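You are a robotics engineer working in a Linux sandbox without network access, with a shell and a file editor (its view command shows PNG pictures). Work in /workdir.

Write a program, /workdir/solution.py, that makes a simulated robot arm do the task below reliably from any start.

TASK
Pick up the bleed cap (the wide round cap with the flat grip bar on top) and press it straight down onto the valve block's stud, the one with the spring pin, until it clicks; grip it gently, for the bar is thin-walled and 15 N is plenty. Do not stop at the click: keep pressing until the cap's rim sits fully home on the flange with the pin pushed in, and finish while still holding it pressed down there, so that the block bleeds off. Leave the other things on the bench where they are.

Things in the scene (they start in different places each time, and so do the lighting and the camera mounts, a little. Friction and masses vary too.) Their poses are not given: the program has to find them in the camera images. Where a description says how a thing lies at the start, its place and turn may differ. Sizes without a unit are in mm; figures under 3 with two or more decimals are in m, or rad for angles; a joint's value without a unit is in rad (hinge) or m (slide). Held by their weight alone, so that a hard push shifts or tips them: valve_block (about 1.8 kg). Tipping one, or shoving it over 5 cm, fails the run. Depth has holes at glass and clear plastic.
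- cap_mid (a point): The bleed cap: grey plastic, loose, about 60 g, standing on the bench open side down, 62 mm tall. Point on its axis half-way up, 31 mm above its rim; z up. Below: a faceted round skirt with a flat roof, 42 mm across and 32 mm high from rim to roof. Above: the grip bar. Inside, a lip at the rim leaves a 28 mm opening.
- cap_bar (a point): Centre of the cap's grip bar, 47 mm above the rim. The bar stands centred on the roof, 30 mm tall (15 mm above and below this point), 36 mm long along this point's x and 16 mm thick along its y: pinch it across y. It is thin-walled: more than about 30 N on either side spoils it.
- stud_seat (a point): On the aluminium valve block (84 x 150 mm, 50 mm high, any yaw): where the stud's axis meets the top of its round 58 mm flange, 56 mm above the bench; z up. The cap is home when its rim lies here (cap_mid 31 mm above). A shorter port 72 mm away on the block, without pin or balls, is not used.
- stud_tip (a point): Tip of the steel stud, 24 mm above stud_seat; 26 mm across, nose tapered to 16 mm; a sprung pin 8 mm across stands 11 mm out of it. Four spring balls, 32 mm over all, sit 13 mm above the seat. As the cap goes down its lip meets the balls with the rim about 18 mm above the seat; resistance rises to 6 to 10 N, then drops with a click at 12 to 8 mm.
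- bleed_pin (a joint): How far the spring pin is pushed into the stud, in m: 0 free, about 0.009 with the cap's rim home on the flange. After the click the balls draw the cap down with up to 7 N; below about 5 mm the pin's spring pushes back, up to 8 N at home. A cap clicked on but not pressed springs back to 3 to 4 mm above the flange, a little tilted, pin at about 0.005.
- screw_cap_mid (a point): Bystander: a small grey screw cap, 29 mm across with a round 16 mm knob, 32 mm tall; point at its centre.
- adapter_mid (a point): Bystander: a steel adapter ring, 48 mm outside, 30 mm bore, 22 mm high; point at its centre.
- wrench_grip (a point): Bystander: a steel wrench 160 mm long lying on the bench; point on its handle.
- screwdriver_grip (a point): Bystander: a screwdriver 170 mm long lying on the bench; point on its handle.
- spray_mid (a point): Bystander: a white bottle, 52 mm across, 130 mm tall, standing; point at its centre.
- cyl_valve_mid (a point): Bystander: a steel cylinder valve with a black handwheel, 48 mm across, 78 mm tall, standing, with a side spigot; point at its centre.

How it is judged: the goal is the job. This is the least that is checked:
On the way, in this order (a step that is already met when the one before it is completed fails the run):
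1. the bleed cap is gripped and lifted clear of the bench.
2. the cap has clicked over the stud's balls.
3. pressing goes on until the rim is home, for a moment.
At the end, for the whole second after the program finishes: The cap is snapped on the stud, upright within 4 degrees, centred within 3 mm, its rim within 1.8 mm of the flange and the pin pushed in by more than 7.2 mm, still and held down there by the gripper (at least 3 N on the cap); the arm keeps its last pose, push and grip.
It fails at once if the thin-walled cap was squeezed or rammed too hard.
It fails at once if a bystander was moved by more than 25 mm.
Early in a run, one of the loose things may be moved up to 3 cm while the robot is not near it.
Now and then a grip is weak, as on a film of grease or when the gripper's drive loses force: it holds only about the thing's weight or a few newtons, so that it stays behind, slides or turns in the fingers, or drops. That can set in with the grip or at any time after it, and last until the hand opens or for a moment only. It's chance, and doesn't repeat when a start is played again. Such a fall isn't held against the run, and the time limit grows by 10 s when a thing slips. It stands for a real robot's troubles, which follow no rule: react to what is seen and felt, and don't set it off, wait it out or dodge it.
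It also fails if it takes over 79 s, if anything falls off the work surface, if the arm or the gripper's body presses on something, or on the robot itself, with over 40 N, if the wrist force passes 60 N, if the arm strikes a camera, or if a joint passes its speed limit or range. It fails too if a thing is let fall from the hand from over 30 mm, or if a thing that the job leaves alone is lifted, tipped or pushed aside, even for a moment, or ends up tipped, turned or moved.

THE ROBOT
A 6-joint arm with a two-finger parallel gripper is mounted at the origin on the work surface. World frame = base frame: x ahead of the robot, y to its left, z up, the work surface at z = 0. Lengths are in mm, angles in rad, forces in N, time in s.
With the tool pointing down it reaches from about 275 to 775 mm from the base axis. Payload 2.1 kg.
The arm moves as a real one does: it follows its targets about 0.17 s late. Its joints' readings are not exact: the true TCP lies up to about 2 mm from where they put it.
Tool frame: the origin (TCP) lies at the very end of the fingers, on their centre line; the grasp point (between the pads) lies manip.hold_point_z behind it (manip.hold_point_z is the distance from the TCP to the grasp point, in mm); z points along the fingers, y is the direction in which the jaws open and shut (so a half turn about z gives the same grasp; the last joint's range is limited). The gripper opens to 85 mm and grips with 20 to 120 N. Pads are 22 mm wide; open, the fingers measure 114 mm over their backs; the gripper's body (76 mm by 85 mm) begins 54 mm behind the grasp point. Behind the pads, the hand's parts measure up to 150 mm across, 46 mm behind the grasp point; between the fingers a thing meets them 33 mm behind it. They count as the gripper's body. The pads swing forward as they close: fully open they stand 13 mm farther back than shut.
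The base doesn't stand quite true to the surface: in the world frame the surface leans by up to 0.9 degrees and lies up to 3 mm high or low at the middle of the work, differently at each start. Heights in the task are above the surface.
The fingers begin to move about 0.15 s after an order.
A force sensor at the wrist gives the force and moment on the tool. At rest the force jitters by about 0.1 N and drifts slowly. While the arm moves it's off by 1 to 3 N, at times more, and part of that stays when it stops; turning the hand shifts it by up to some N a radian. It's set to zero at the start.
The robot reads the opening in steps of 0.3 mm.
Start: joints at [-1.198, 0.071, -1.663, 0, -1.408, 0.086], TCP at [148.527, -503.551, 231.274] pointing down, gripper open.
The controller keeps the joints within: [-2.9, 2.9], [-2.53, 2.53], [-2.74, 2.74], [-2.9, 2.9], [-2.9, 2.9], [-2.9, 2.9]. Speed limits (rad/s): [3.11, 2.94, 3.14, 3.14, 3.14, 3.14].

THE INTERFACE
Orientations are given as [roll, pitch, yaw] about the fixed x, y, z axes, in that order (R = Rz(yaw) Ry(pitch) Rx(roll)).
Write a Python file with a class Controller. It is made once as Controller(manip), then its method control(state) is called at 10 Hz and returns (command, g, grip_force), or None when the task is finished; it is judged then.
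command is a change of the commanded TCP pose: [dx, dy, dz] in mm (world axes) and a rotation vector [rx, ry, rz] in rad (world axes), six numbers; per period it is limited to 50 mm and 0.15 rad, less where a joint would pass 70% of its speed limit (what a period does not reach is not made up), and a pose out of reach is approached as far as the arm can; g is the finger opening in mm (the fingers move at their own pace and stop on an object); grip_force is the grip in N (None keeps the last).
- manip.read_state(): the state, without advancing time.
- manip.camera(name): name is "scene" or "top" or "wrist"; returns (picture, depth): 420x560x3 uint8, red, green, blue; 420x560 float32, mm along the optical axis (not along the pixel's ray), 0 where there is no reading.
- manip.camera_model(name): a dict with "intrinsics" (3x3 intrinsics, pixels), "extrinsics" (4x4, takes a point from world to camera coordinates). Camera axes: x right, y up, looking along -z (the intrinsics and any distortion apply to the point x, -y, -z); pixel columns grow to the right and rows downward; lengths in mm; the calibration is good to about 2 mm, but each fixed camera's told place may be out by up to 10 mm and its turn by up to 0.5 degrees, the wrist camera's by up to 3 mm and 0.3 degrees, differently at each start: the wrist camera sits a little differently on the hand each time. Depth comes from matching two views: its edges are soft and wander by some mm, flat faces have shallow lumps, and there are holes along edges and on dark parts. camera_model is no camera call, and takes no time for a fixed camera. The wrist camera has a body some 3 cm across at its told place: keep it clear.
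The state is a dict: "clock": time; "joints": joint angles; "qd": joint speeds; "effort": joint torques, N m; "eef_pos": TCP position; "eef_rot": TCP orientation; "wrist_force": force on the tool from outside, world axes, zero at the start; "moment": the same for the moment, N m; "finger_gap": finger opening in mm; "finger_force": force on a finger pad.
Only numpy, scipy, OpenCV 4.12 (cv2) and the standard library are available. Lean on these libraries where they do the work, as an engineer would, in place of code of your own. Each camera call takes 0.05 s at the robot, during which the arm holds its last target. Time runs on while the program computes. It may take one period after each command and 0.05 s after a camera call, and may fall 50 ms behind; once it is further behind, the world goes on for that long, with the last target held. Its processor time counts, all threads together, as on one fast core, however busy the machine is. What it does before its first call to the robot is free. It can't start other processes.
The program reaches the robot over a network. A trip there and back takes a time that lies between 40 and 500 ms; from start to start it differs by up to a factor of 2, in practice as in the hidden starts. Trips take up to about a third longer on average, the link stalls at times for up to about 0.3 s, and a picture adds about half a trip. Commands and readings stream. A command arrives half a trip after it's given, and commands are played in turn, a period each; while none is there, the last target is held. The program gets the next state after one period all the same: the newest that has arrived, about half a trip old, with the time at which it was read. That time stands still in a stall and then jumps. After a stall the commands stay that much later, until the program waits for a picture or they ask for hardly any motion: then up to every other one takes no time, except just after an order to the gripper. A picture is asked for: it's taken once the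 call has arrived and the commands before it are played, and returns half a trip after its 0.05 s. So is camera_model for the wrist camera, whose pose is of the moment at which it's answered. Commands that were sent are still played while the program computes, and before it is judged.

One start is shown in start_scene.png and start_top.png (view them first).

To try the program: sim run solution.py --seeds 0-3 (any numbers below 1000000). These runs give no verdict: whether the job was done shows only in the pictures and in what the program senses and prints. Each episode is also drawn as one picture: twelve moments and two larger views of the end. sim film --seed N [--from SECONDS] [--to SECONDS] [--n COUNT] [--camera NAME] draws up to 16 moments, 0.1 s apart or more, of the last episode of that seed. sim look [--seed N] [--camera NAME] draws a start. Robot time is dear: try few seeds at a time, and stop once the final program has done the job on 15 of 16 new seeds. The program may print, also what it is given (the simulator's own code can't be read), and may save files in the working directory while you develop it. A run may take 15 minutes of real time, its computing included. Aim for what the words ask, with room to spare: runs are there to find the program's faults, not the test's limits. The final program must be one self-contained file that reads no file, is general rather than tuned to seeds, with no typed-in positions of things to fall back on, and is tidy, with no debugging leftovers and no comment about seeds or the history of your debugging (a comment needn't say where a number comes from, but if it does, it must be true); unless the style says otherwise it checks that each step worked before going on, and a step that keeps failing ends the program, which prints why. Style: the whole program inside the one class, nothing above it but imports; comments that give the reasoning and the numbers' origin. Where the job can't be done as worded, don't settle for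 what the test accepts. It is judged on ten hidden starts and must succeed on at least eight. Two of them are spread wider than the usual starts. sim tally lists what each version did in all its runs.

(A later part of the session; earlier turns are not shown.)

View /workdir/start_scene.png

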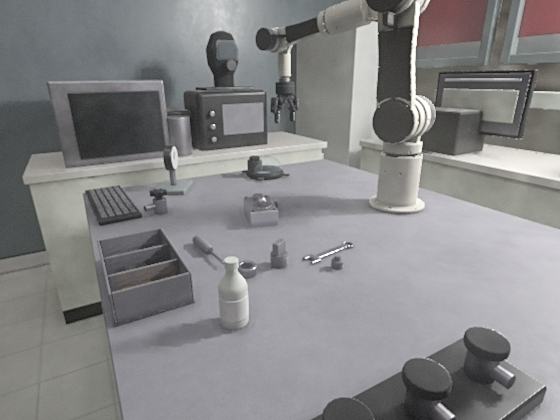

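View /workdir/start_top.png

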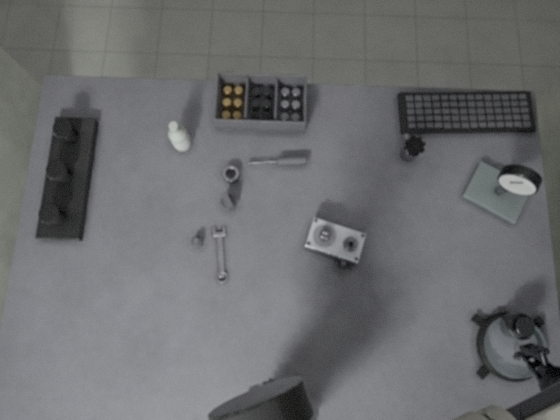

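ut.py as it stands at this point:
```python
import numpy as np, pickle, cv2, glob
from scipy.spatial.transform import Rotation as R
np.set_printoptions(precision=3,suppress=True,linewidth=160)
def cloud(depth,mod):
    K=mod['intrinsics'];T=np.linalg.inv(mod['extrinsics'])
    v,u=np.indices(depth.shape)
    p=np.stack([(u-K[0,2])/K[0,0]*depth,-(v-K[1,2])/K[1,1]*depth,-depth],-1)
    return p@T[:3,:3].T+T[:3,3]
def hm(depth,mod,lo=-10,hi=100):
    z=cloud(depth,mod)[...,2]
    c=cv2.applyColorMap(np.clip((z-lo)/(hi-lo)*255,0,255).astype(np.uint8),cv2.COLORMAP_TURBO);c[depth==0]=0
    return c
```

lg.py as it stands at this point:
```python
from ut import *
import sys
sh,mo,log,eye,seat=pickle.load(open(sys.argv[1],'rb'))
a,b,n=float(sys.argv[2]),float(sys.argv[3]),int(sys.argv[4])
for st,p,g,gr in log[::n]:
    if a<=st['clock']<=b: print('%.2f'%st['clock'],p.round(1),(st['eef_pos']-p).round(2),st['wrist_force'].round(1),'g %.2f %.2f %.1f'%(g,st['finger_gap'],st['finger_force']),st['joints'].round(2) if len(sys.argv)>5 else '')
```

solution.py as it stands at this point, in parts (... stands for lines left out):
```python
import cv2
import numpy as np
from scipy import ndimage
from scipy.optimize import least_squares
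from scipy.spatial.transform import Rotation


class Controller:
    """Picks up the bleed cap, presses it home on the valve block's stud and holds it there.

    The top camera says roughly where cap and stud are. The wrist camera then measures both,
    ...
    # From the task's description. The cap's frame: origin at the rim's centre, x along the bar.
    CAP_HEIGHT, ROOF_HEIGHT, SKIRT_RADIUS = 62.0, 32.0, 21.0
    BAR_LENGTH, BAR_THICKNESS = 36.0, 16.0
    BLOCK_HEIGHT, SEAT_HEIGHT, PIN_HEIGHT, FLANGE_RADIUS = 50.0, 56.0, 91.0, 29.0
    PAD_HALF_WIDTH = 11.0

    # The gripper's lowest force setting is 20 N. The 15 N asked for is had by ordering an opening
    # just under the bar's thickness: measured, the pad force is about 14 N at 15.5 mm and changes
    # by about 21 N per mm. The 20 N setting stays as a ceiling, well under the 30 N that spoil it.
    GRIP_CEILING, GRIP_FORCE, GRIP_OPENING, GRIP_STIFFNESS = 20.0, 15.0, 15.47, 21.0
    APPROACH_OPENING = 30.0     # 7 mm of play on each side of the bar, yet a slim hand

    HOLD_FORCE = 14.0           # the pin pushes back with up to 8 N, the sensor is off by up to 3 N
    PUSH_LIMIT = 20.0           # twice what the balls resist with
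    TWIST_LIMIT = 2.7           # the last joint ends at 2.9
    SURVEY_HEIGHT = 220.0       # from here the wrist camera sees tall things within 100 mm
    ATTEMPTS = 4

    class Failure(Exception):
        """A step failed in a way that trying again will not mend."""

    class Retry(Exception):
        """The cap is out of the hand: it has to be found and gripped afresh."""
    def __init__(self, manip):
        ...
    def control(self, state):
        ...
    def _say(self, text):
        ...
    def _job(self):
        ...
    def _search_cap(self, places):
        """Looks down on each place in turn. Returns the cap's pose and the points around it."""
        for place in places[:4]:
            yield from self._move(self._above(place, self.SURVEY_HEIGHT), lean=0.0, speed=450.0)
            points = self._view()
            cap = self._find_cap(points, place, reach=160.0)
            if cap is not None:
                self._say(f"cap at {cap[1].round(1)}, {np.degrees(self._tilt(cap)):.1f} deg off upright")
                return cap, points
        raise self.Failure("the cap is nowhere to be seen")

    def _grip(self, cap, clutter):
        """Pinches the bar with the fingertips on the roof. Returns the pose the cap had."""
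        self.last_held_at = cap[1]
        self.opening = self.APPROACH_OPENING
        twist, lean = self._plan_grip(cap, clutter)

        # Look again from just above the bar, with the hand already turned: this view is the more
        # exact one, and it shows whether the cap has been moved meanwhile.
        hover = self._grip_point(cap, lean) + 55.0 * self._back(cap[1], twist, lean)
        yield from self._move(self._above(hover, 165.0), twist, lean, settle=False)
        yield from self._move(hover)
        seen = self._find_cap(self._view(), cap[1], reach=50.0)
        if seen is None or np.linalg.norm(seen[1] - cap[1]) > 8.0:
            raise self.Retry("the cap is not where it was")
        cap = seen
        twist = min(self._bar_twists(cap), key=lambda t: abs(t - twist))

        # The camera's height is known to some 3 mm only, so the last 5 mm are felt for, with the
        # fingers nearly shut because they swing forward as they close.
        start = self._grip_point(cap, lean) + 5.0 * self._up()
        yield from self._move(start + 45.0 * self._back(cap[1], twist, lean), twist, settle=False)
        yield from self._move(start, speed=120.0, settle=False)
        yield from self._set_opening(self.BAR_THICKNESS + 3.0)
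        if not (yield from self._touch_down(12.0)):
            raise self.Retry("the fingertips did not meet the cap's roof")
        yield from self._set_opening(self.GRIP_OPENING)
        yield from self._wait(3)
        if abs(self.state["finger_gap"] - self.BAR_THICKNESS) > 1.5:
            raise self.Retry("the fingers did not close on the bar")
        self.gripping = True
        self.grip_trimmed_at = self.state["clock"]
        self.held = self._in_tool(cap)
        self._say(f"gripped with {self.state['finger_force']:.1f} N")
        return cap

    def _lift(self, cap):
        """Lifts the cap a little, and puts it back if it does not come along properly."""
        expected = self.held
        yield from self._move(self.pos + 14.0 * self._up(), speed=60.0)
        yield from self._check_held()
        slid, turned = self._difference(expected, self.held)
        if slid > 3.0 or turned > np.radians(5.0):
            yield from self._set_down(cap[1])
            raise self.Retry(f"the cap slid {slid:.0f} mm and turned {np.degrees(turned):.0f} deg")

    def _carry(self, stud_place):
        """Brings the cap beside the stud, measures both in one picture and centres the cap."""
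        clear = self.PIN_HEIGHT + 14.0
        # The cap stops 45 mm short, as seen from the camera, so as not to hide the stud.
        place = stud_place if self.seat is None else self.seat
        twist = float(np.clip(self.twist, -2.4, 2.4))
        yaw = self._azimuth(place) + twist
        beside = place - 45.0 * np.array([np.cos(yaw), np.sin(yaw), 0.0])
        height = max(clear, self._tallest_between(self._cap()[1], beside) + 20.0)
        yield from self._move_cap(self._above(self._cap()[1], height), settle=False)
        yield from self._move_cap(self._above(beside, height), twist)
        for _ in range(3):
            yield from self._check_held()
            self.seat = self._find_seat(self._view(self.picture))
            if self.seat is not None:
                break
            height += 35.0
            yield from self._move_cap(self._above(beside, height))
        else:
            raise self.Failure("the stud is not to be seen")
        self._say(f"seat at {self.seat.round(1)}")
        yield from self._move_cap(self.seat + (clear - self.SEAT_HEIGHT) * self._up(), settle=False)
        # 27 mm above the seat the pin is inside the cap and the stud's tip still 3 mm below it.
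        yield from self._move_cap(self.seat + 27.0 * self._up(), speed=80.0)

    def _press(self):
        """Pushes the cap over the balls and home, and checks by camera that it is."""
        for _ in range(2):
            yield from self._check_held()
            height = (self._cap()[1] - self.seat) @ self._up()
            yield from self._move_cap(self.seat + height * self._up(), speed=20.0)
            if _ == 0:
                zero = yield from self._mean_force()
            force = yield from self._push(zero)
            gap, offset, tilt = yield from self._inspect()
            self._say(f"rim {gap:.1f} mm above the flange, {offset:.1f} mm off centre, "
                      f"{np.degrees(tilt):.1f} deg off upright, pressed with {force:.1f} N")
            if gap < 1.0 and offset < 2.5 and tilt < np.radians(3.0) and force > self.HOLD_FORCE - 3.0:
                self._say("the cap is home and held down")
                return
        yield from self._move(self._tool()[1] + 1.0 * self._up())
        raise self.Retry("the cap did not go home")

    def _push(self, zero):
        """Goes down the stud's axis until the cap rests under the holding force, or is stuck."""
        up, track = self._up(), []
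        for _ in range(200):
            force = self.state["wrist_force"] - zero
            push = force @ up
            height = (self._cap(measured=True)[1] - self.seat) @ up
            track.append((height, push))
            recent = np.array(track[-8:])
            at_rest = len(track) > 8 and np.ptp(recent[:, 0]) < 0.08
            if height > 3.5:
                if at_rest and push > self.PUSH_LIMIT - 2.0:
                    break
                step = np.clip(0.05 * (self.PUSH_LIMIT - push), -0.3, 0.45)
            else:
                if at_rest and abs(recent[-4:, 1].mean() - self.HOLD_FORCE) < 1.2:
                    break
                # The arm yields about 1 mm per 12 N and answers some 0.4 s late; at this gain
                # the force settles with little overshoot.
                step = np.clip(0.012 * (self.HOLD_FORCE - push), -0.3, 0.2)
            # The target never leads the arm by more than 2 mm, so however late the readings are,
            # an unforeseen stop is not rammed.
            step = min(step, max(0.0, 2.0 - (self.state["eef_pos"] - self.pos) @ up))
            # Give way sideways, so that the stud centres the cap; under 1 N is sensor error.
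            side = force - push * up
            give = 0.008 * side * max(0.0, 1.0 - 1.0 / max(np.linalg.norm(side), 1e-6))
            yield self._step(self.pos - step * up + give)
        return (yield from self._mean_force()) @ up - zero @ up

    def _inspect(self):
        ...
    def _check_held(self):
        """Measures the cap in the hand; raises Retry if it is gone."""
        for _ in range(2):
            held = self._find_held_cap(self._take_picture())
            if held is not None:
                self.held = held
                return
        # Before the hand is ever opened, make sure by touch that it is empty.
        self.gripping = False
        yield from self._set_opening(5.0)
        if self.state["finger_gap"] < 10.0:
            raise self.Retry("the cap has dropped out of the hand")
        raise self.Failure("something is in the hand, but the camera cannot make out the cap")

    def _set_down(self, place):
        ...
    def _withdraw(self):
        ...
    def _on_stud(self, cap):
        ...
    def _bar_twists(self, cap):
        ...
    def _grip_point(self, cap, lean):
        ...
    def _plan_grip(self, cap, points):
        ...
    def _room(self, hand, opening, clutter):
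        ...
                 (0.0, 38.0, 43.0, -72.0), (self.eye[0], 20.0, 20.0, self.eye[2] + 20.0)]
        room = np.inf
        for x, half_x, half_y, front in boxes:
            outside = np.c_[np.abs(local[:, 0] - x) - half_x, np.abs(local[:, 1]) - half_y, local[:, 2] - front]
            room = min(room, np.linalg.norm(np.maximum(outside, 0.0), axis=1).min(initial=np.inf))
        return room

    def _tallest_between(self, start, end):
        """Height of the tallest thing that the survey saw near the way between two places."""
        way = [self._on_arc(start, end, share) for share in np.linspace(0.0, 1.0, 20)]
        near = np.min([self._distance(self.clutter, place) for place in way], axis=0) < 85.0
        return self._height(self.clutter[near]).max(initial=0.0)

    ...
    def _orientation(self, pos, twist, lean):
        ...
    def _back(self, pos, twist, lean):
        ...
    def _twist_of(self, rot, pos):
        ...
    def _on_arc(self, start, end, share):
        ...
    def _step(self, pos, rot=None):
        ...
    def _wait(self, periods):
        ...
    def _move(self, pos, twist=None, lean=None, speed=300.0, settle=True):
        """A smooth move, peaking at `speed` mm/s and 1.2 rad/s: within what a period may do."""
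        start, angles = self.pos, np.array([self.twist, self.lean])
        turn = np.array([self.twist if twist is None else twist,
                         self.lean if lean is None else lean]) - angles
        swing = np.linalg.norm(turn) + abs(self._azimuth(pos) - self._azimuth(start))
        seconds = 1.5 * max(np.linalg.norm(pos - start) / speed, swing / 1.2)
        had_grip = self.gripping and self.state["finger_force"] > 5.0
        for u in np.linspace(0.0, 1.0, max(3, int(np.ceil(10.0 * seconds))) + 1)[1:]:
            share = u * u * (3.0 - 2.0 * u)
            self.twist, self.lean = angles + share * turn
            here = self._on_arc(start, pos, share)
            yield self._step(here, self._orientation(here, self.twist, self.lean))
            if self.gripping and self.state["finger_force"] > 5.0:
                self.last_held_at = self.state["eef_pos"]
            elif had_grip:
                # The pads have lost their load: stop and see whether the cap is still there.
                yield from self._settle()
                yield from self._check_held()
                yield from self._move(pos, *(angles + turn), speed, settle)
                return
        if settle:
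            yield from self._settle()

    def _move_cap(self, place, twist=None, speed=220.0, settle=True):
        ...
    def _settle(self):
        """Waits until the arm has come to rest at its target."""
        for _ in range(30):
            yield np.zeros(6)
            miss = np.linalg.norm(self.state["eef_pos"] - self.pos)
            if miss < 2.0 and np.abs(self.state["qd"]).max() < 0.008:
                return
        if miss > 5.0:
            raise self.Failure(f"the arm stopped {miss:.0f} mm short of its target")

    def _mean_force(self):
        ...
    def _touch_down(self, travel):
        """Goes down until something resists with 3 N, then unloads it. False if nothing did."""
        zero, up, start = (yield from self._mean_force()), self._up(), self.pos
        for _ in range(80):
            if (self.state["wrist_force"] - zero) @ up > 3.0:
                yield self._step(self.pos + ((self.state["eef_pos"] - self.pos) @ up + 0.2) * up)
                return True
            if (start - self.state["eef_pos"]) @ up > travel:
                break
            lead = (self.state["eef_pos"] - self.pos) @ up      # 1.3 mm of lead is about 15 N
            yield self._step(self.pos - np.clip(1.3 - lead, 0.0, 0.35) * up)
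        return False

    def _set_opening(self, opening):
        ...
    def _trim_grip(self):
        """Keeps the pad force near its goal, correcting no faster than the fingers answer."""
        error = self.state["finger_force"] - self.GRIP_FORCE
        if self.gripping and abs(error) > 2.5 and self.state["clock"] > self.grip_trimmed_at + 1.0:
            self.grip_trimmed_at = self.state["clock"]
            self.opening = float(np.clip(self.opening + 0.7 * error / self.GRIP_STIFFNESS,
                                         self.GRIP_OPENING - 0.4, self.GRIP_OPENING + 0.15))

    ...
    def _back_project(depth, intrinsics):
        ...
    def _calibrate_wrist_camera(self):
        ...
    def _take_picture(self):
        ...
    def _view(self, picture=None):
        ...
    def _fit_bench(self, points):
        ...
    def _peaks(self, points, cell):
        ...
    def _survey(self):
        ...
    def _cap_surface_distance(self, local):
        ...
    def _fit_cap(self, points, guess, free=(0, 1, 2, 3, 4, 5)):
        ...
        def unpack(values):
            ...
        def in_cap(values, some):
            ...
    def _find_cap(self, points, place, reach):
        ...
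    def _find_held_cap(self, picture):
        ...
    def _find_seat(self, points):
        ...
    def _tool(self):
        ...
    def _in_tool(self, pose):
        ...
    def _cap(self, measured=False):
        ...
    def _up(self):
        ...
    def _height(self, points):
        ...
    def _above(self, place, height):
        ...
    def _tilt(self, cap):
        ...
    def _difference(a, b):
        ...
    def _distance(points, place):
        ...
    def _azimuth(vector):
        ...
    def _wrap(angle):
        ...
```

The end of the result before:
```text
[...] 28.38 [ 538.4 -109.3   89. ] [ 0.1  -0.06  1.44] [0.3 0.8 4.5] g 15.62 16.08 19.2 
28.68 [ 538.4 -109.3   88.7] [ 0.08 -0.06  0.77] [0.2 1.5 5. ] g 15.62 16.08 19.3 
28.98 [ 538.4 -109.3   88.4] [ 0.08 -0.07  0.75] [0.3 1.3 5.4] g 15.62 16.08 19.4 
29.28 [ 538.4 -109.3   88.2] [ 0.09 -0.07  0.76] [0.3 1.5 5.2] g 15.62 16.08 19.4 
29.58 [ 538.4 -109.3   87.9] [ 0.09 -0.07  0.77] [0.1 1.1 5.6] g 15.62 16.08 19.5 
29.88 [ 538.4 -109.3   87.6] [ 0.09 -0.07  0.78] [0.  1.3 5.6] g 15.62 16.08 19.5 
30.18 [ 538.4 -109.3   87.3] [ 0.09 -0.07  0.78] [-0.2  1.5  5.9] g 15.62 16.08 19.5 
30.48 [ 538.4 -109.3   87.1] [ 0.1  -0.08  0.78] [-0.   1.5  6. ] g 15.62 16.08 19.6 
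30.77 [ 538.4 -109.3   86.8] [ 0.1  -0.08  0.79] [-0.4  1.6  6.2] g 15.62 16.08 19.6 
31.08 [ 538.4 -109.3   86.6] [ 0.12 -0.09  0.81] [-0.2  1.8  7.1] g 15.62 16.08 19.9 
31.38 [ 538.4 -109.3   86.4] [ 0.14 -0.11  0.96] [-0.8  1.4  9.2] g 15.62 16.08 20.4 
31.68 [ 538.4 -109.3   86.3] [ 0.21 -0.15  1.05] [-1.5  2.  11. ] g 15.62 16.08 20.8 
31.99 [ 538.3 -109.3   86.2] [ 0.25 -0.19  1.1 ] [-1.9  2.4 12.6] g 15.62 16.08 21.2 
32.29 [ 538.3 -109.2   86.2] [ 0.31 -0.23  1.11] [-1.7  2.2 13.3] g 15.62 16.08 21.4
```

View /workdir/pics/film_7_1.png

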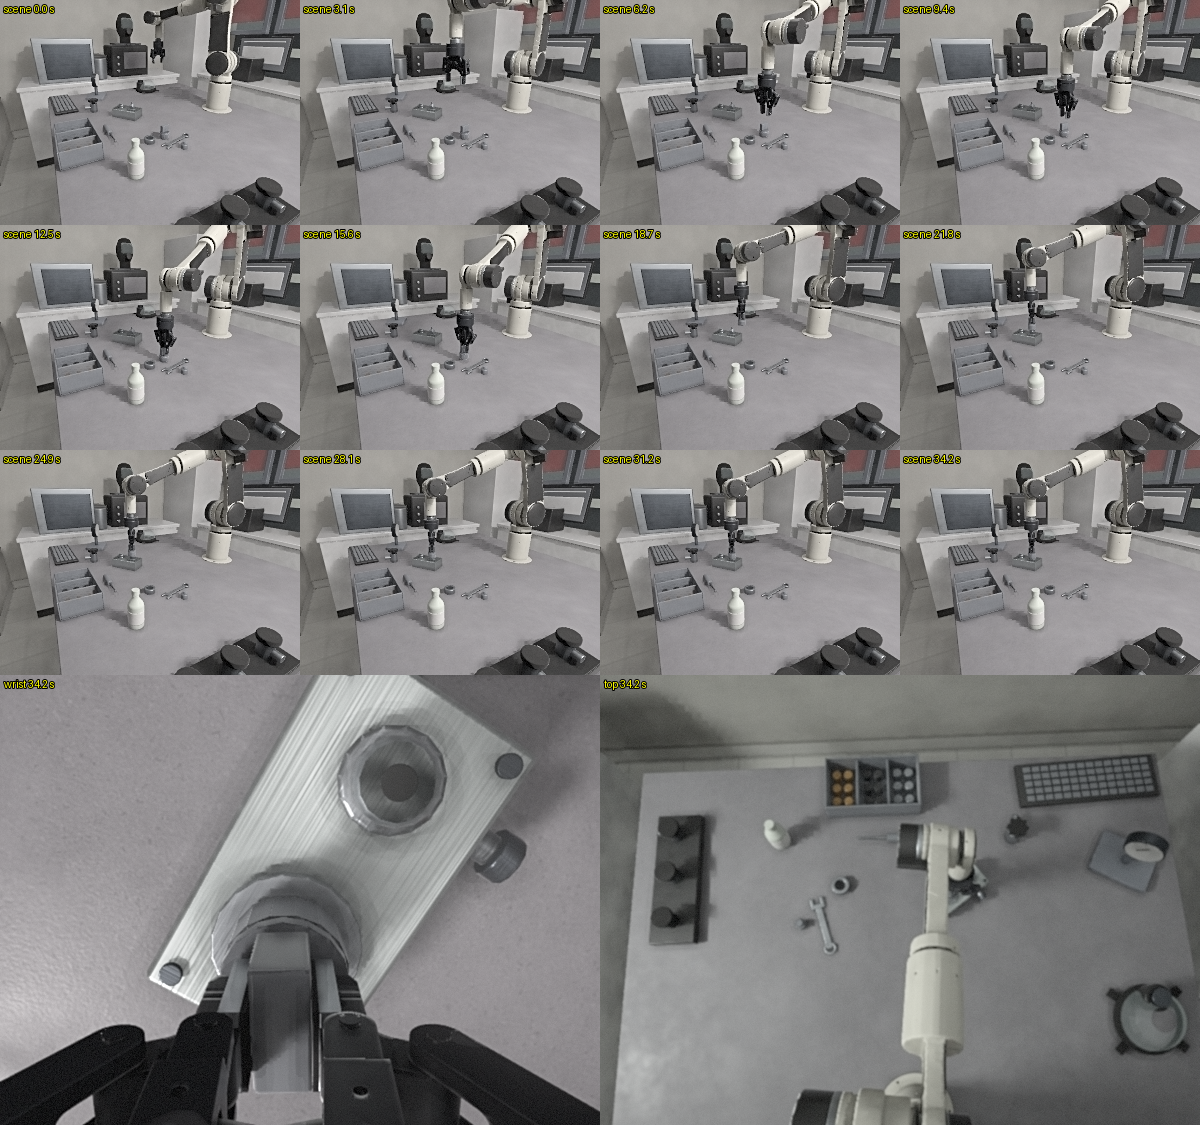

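```bash
cd /workdir; cat > ed.py <<'E'
def edit(pairs,f='solution.py'):
    s=open(f).read()
    for a,b in pairs:
        assert s.count(a)==1,(s.count(a),a)
        s=s.replace(a,b)
    open(f,'w').write(s)
E
python3 - <<'E'
from ed import edit
edit([
("from scipy.spatial.transform","from scipy.spatial import KDTree\nfrom scipy.spatial.transform"),
("""about 14 N at 15.5 mm and changes
    # by about 21 N per mm. The 20 N setting stays as a ceiling, well under the 30 N that spoil it.""",
"""about 15 N near 15.5 mm and changes
    # by about 21 N per mm. The 20 N setting stays as a ceiling, well under the 30 N that spoil it."""),
("20.0, 15.0, 15.47, 21.0","20.0, 15.0, 15.55, 21.0"),
("ATTEMPTS = 4","ATTEMPTS = 6"),
("""        seen = self._find_cap(self._view(), cap[1], reach=50.0)
        if seen is None or np.linalg.norm(seen[1] - cap[1]) > 8.0:
            raise self.Retry("the cap is not where it was")
""","""        points = self._view()
        seen = self._find_cap(points, cap[1], reach=50.0)
        if seen is None or np.linalg.norm(seen[1] - cap[1]) > 8.0:
            self.last_held_at = (seen or cap)[1]
            raise self.Retry("the cap is not where it was")
        if self._something_new(clutter, points, cap[1]):
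            raise self.Retry("something tall has turned up beside the cap")
"""),
("whether the cap has been moved meanwhile","whether anything has been moved meanwhile"),
("so the last 5 mm are felt for","so the last 4 mm are felt for"),
("lean) + 5.0 * self._up()","lean) + 4.0 * self._up()"),
("""        self.gripping = True
        self.grip_trimmed_at = self.state["clock"]
""","""        self.gripping = True
        self.grip_trimmed_at = self.state["clock"] - 1.0
        for _ in range(25):
            if self.state["finger_force"] > self.GRIP_FORCE - 4.0:
                break
            yield np.zeros(6)
        else:
            raise self.Retry("the grip has no force")
"""),
("""        for _ in range(2):
            yield from self._check_held()
            height = (self._cap()[1] - self.seat) @ self._up()
            yield from self._move_cap(self.seat + height * self._up(), speed=20.0)
            if _ == 0:
                zero = yield from self._mean_force()
            force""","""        yield from self._check_held()
        height = (self._cap()[1] - self.seat) @ self._up()
        yield from self._move_cap(self.seat + height * self._up(), speed=40.0)
        zero = yield from self._mean_force()
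        for _ in range(2):
            force"""),
("up, track = self._up(), []","up, track, lead = self._up(), [], 2.0"),
("""            if height > 3.5:
                if at_rest and push > self.PUSH_LIMIT - 2.0:
                    break
""","""            if height > 3.0:
                if at_rest and push > self.PUSH_LIMIT - 2.0:
                    break
"""),
("0.012 * (self.HOLD","0.015 * (self.HOLD"),
("""            # The target never leads the arm by more than 2 mm, so however late the readings are,
            # an unforeseen stop is not rammed.
            step = min(step, max(0.0, 2.0 - (self""","""            # The target leads the arm by 2 mm at most, so however late the readings are, an
            # unforeseen stop is not rammed. It gets more only when that proves too little.
            if at_rest and step > 0.1:
                lead += 0.05
            step = min(step, max(0.0, lead - (self"""),
("""    def _tallest_between""","""    def _something_new(self, before, now, place):
        \"\"\"Whether anything tall stands within the hand's reach of a place where nothing did.\"\"\"
        old = before[self._height(before) > 30.0]
        new = now[(self._height(now) > 45.0) & (self._distance(now, place) < 80.0)]
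        return (KDTree(old[::5, :2]).query(new[::5, :2])[0] > 8.0).sum() > 30

    def _tallest_between"""),
("""        seconds = 1.5 * max(np.linalg.norm(pos - start) / speed, swing / 1.2)
""","""        way = [self._on_arc(start, pos, share) for share in np.linspace(0.0, 1.0, 11)]
        length = 10.0 * np.linalg.norm(np.diff(way, axis=0), axis=1).max()
        seconds = 1.5 * max(length / speed, swing / 1.2)
"""),
("""            if miss < 2.0 and np.abs(self.state["qd"]).max() < 0.008:
                return
        if miss > 5.0:
            raise self.Failure(f"the arm stopped {miss:.0f} mm short of its target")
""","""            if miss < 2.0 and np.abs(self.state["qd"]).max() < 0.008:
                return
        if miss > 5.0:
            raise self.Failure(f"the arm stopped {miss:.0f} mm short of its target")
"""),
("@ up + 0.2) * up)","@ up + 0.5) * up)"),
("self.GRIP_OPENING - 0.4, self.GRIP_OPENING + 0.15","self.GRIP_OPENING - 0.5, self.GRIP_OPENING + 0.6"),
])
E
cat solution.py harness.txt > dev.py; sim run dev.py --seeds 2,18,34,35,24,25 | grep -v drawn
```

```text
seed 2: ran (31.44 s, 0.22 s of it while the program computed)
  peaks (forces smoothed over 0.04 s; joint_speed as a share of its limit): {'wrist_N': 14.58, 'joint_speed': 0.33}
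  printed:
      5.3 s  cap at [644.9 271.6   1. ], 0.2 deg off upright
     11.7 s  gripped with 17.0 N
     17.5 s  seat at [ 528.6 -133.5   52.8]
     30.0 s  rim 0.1 mm above the flange, 0.4 mm off centre, 0.1 deg off upright, pressed with 14.4 N
     30.0 s  the cap is home and held down
    /workdir/data/r_214442705.pkl pad force min/med/max 14.7 16.0 18.7 held [ 0.5 -0.4 32.5]
seed 18: ran (33.3 s, 0.17 s of it while the program computed)
  peaks (forces smoothed over 0.04 s; joint_speed as a share of its limit): {'wrist_N': 14.87, 'joint_speed': 0.35}
  printed:
      5.2 s  cap at [583.6 288.4   5.5], 0.3 deg off upright
     13.9 s  gripped with 14.3 N
     19.0 s  seat at [530.3 -93.5  59.8]
     31.9 s  rim -0.1 mm above the flange, 0.6 mm off centre, 0.3 deg off upright, pressed with 14.3 N
     31.9 s  the cap is home and held down
    /workdir/data/r_214445396.pkl pad force min/med/max 13.0 14.3 16.8 held [ 0.1 -0.4 29.8]
seed 34: ran (32.34 s)
  peaks (forces smoothed over 0.04 s; joint_speed as a share of its limit): {'wrist_N': 13.88, 'joint_speed': 0.31}
  printed:
      4.7 s  cap at [577.7 241.5  -1.7], 0.2 deg off upright
     11.8 s  gripped with 15.6 N
     17.9 s  seat at [ 442.6 -128.8   53.8]
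     31.0 s  rim -0.1 mm above the flange, 0.0 mm off centre, 0.1 deg off upright, pressed with 14.8 N
     31.0 s  the cap is home and held down
    /workdir/data/r_214443700.pkl pad force min/med/max 14.2 15.6 18.1 held [ 0.1  0.1 31.4]
seed 35: ran (16.96 s, 0.75 s of it while the program computed)
  peaks (forces smoothed over 0.04 s; joint_speed as a share of its limit): {'wrist_N': 1.16, 'joint_speed': 0.35}
  printed:
      3.7 s  cap at [525.9  21.6  -2.5], 1.0 deg off upright
      6.9 s  trying again: something tall has turned up beside the cap
     15.2 s  giving up: the cap is nowhere to be seen
    /workdir/data/r_214430562.pkl pad force min/med/max 0.0 0.0 0.0 held None
seed 24: ran (29.55 s, 0.05 s of it while the program computed)
  peaks (forces smoothed over 0.04 s; joint_speed as a share of its limit): {'wrist_N': 14.85, 'joint_speed': 0.34}
  printed:
      3.9 s  cap at [5.41e+02 3.11e+01 5.00e-01], 0.2 deg off upright
     10.6 s  gripped with 14.2 N
     14.6 s  seat at [488.8 -94.3  54.7]
     28.2 s  rim -0.2 mm above the flange, 0.4 mm off centre, 0.0 deg off upright, pressed with 15.0 N
     28.2 s  the cap is home and held down
    /workdir/data/r_214459809.pkl pad force min/med/max 13.9 14.1 17.7 held [ 0.1  0.1 32.7]
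seed 25: ran (35.48 s, 0.1 s of it while the program computed)
  peaks (forces smoothed over 0.04 s; joint_speed as a share of its limit): {'wrist_N': 14.49, 'joint_speed': 0.31}
  printed:
      5.1 s  cap at [636.3 228.4  -1.8], 0.5 deg off upright
     12.5 s  gripped with 19.6 N
     19.7 s  seat at [ 410.9 -229.9   59.2]
     34.0 s  rim -0.0 mm above the flange, 0.5 mm off centre, 0.1 deg off upright, pressed with 15.1 N
     34.0 s  the cap is home and held down
    /workdir/data/r_214478167.pkl pad force min/med/max 0.4 12.8 19.6 held [-0.2 -0.4 31.6]
6 run
```

```bash
cd /workdir; cat > vw.py <<'E'
from ut import *
import sys
from solution import Controller as C
def load(f):
    sh,mo,log,eye,seat=pickle.load(open(f,'rb'))
    class M:
        def camera(s,n): return s.e[1],s.e[2]
        def camera_model(s,n): return mo[n]
        def read_state(s): return s.e[3]
    m=M();c=C(m);m.e=sh[0];c.state=sh[0][3];c._calibrate_wrist_camera()
    return c,m,sh
if __name__=='__main__':
    c,m,sh=load(sys.argv[1]);t=[]
    for i in map(int,sys.argv[2:]):
        m.e=e=sh[i]
        if e[0]=='top': t.append(np.hstack([e[1][...,::-1],hm(e[2],m.camera_model('top'))]));continue
        P,v=c._take_picture();r,p=c._tool();z=(P@r.as_matrix().T+p)[...,2]
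        k=cv2.applyColorMap(np.clip((z+10)/110*255,0,255).astype('u1'),cv2.COLORMAP_TURBO);k[~v]=0
        t.append(np.hstack([cv2.putText(e[1][...,::-1].copy(),'%d: %.1f'%(i,e[3]['clock']),(5,25),0,.8,(0,255,255),2),k]))
    if len(t)%2:t.append(t[0]*0)
    cv2.imwrite('pics/a.png',np.vstack([np.hstack(t[i:i+2]) for i in range(0,len(t),2)]))
E
python3 vw.py data/r_214430562.pkl 2 3 4 5;  python3 lg.py data/r_214478167.pkl 11 35 3
```

View /workdir/pics/a.png

```text
11.22 [637.4 226.3  29.2] [ 0.07 -0.19  1.3 ] [-0.3  0.3  0.4] g 19.00 19.10 0.0 
11.52 [637.4 226.3  28.6] [ 0.07 -0.19  1.3 ] [-0.4  0.4  0.9] g 19.00 19.10 0.2 
11.82 [637.4 226.3  30.3] [ 0.18 -0.14 -0.52] [-1.6 -0.5  7.5] g 15.55 19.10 3.5 
12.12 [637.4 226.3  30.3] [ 0.21 -0.13 -0.53] [-1.1 -0.2  7.6] g 15.55 19.10 3.6 
12.42 [637.4 226.3  30.3] [ 0.04 -0.19 -0.36] [1.1 0.6 2.9] g 15.55 16.08 19.6 
12.71 [637.6 226.3  42.1] [ -0.49  -0.33 -12.05] [-0.1 -0.  -0.4] g 15.70 16.08 19.5 
13.02 [637.6 226.3  44.3] [-0.48 -0.31 -7.72] [-0.5 -0.2 -1. ] g 15.70 16.08 19.5 
13.32 [637.6 226.3  44.3] [ 0.11 -0.05  0.31] [ 0.   0.2 -0.5] g 15.70 16.08 19.5 
13.91 [637.6 226.3  80. ] [  0.01  -0.09 -35.27] [ 0.2  0.1 -0.9] g 15.85 16.08 19.5 
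14.21 [637.6 226.3 129.9] [ -0.45  -0.26 -67.61] [ 0.5  0.2 -1.2] g 15.85 16.08 19.5 
14.51 [637.7 222.6 135. ] [  0.71   4.04 -19.75] [ 0.2 -0.6  0.7] g 15.85 16.08 19.5 
14.81 [637.5 204.2 135.1] [ 0.29 20.97 -0.66] [-0.1  0.6 -1.8] g 16.00 16.08 19.5 
15.11 [636.  172.7 135.3] [ 1.46 39.17 -0.12] [-0.   0.5 -0.4] g 16.00 16.08 19.5 
15.41 [631.6 131.  135.6] [ 5.23 53.99  0.04] [-0.1 -0.7  0.5] g 16.00 16.08 19.4 
15.71 [622.7  82.2 136. ] [11.02 64.68 -0.  ] [ 1.4 -0.9 -1.6] g 16.00 16.08 19.4 
16.01 [608.3  29.5 136.4] [18.39 70.98 -0.06] [-0.2 -0.7 -0. ] g 16.15 16.08 19.4 
16.30 [588.  -23.9 136.8] [26.88 74.37 -0.11] [-1.4  0.7 -0.3] g 16.15 16.08 12.6 
16.61 [562.2 -75.1 137.3] [34.16 70.77 -0.12] [ 0.5  0.4 -1.1] g 16.15 16.08 12.6 
16.91 [ 532.1 -121.7  137.7] [40.39 65.24 -0.11] [ 0.9  1.2 -0.5] g 16.15 16.08 12.6 
17.21 [ 499.6 -162.2  138.2] [44.3  57.2  -0.09] [-1.   1.1  0.1] g 16.15 16.08 12.6 
17.51 [ 466.9 -195.5  138.6] [46.09 48.66 -0.1 ] [-1.9  0.7 -0.7] g 16.15 16.08 12.6 
17.81 [ 436.2 -221.5  138.9] [43.99 38.5   0.  ] [ 0.6 -0.2 -0.5] g 16.15 16.08 12.6 
18.11 [ 409.9 -240.5  139.2] [38.6  28.55  0.05] [-1.   0.4  0.2] g 16.15 16.08 12.6 
18.41 [ 390.  -253.   139.4] [30.25 19.37  0.14] [-0.1 -1.1 -0.5] g 16.15 16.08 12.6 
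18.71 [ 378.4 -259.6  139.6] [19.26 11.    0.24] [-0.4 -0.5 -1.6] g 16.15 16.08 12.6 
19.01 [ 376.  -260.9  139.6] [6.63 3.29 0.37] [ 0.3  0.5 -0.6] g 16.15 16.08 12.6 
19.31 [ 376.  -260.9  139.6] [0.68 0.01 0.41] [-0.2 -0.1 -0. ] g 16.15 16.08 12.6 
19.91 [ 406.4 -235.2  139.8] [-30.28 -25.86   0.22] [-0.2  0.3 -0.3] g 16.15 16.08 12.6 
20.21 [ 411.7 -230.1  132.1] [-18.83 -17.37   8.44] [-0.3 -0.4 -0.1] g 16.15 16.08 12.6 
20.51 [ 411.6 -230.1  117.8] [ 0.08 -0.62 19.89] [-0.2  0.6  0.4] g 16.15 16.08 12.6 
20.81 [ 411.6 -230.1  117.8] [-0.15 -0.37  4.4 ] [ 0.3 -0.2 -1. ] g 16.15 16.08 12.6 
21.11 [ 411.6 -230.1  117.8] [ 0.01 -0.41  0.69] [-0.2  0.2 -0.1] g 16.15 16.08 12.6 
21.71 [ 411.7 -230.2  117.8] [-0.08 -0.1   0.42] [-0.  -0.1 -0.2] g 16.15 16.08 12.6 
22.01 [ 411.7 -230.2  117.8] [-0.16 -0.07  0.2 ] [-0.3 -0.1 -0.2] g 16.15 16.08 12.6 
22.31 [ 411.7 -230.2  116.4] [-0.15 -0.07  1.52] [-0.  -0.1 -0.4] g 16.15 16.08 12.6 
22.61 [ 411.7 -230.2  115.5] [ 0.23 -0.23  2.  ] [-0.5  0.2  0. ] g 16.15 16.08 12.6 
22.91 [ 411.7 -230.2  114.4] [ 0.27 -0.24  1.94] [-0.4  0.  -0.1] g 16.15 16.08 12.6 
23.20 [ 411.7 -230.2  113.4] [ 0.15 -0.18  2.  ] [-0.3 -0.1 -0.4] g 16.15 16.08 12.6 
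23.51 [ 411.6 -230.2  112.2] [ 0.11 -0.16  2.  ] [-0.   0.2  0.1] g 16.15 16.08 12.6 
23.82 [ 411.6 -230.2  111. ] [ 0.1  -0.15  2.  ] [-0.7  0.3  0.1] g 16.15 16.08 12.6 
24.11 [ 411.6 -230.2  109.9] [ 0.11 -0.15  2.  ] [ 0.   0.2 -0.2] g 16.15 16.08 12.6 
24.41 [ 411.6 -230.2  108.7] [ 0.11 -0.14  2.  ] [-0.   0.2 -0.2] g 16.15 16.08 12.6 
24.71 [ 411.6 -230.2  107.6] [ 0.11 -0.14  2.  ] [ 0.   0.2 -0.5] g 16.15 16.08 12.6 
25.01 [ 411.6 -230.2  106.5] [ 0.05 -0.15  2.  ] [-0.6  0.1  1.1] g 16.15 16.08 13.0 
25.31 [ 411.5 -230.1  105.6] [-0.04 -0.18  2.  ] [-3.   1.1  6.5] g 16.15 16.08 14.5 
25.61 [ 411.5 -230.1  105. ] [ 0.14 -0.26  2.  ] [-3.7  1.4 10. ] g 16.15 16.08 15.5 
25.91 [ 411.4 -230.1  104.4] [ 0.28 -0.32  2.  ] [-3.7  1.6 11.5] g 16.15 16.08 15.9 
26.21 [ 411.3 -230.1  104. ] [ 0.32 -0.34  2.  ] [-4.1  1.6 11.9] g 16.15 16.08 16.0 
26.50 [ 411.3 -230.   103.5] [ 0.33 -0.33  2.  ] [-3.9  1.3 11.1] g 16.15 16.08 15.9 
26.81 [ 411.2 -230.   102.9] [ 0.32 -0.33  2.  ] [-3.8  1.4 10.1] g 16.15 16.08 15.5 
27.11 [ 411.1 -230.   102.2] [ 0.29 -0.31  2.  ] [-3.   1.2  8.6] g 16.15 16.08 15.1 
27.41 [ 411.1 -230.   101.5] [ 0.26 -0.29  2.  ] [-2.7  0.7  7.9] g 16.15 16.08 14.8 
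27.71 [ 411.  -230.   100.7] [ 0.24 -0.27  2.  ] [-2.4  0.9  5. ] g 16.15 16.08 14.2 
28.01 [ 411.  -230.    99.5] [ 0.13 -0.22  2.  ] [-1.2  0.   3.4] g 16.15 16.08 13.4 
28.31 [ 411.  -229.9   98.5] [ 0.03 -0.16  2.  ] [-1.9  0.3  0.7] g 16.15 16.08 12.7 
28.60 [ 411.  -229.9   97.4] [-0.02 -0.16  2.  ] [-1.6  0.4 -0.1] g 16.06 16.08 12.4 
28.90 [ 411.  -229.9   96.3] [-0.   -0.16  2.  ] [-1.7  0.3 -1.7] g 16.06 16.08 12.0 
29.21 [ 410.9 -229.9   95.3] [ 0.06 -0.17  2.  ] [-1.4  0.6 -2.3] g 16.06 16.08 3.8 
29.51 [ 410.9 -229.9   94.5] [ 0.34 -0.29  2.  ] [-0.9  1.2  2.1] g 15.59 16.08 0.8 
29.80 [ 410.9 -229.9   93.6] [ 0.25 -0.25  2.  ] [-0.7  0.4  3.2] g 15.59 16.08 1.9 
30.11 [ 410.9 -229.9   92.6] [ 0.24 -0.25  2.  ] [-0.3 -0.1  4.6] g 15.59 15.75 12.7 
30.41 [ 410.9 -229.9   92. ] [ 0.23 -0.24  1.78] [-0.2  0.   5.2] g 15.59 15.75 12.8 
30.70 [ 410.9 -229.9   91.6] [ 0.2  -0.24  1.18] [ 0.4 -0.3  5.5] g 15.59 15.75 12.8 
31.01 [ 410.9 -229.9   91.3] [ 0.2  -0.23  1.08] [ 0.3 -0.8  6. ] g 15.59 15.75 12.9 
31.30 [ 410.9 -229.9   90.9] [ 0.19 -0.23  1.08] [ 0.1 -0.4  6. ] g 15.59 15.75 12.9 
31.60 [ 410.9 -229.9   90.6] [ 0.2  -0.24  1.08] [ 0.1 -0.4  6.3] g 15.59 15.75 12.9 
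31.91 [ 410.9 -229.9   90.2] [ 0.2  -0.24  1.08] [ 0.  -0.6  6.1] g 15.59 15.75 13.0 
32.21 [ 410.9 -229.9   89.9] [ 0.2  -0.24  1.1 ] [-0.1 -0.6  6.7] g 15.59 15.75 13.0 
32.51 [ 410.9 -229.9   89.6] [ 0.2  -0.25  1.1 ] [-0.1 -0.2  7. ] g 15.59 15.75 13.0 
32.81 [ 410.9 -229.9   89.3] [ 0.2  -0.25  1.18] [-0.9  0.3  9.9] g 15.59 15.75 13.6 
33.11 [ 410.9 -229.9   89.3] [ 0.23 -0.27  1.23] [-1.7  1.4 13.2] g 15.59 15.75 14.2 
33.41 [ 410.8 -229.9   89.3] [ 0.25 -0.29  1.2 ] [-2.5  1.6 14.7] g 15.59 15.75 14.5 
33.71 [ 410.8 -229.9   89.3] [ 0.26 -0.29  1.2 ] [-2.1  1.5 14.7] g 15.59 15.75 14.5
```

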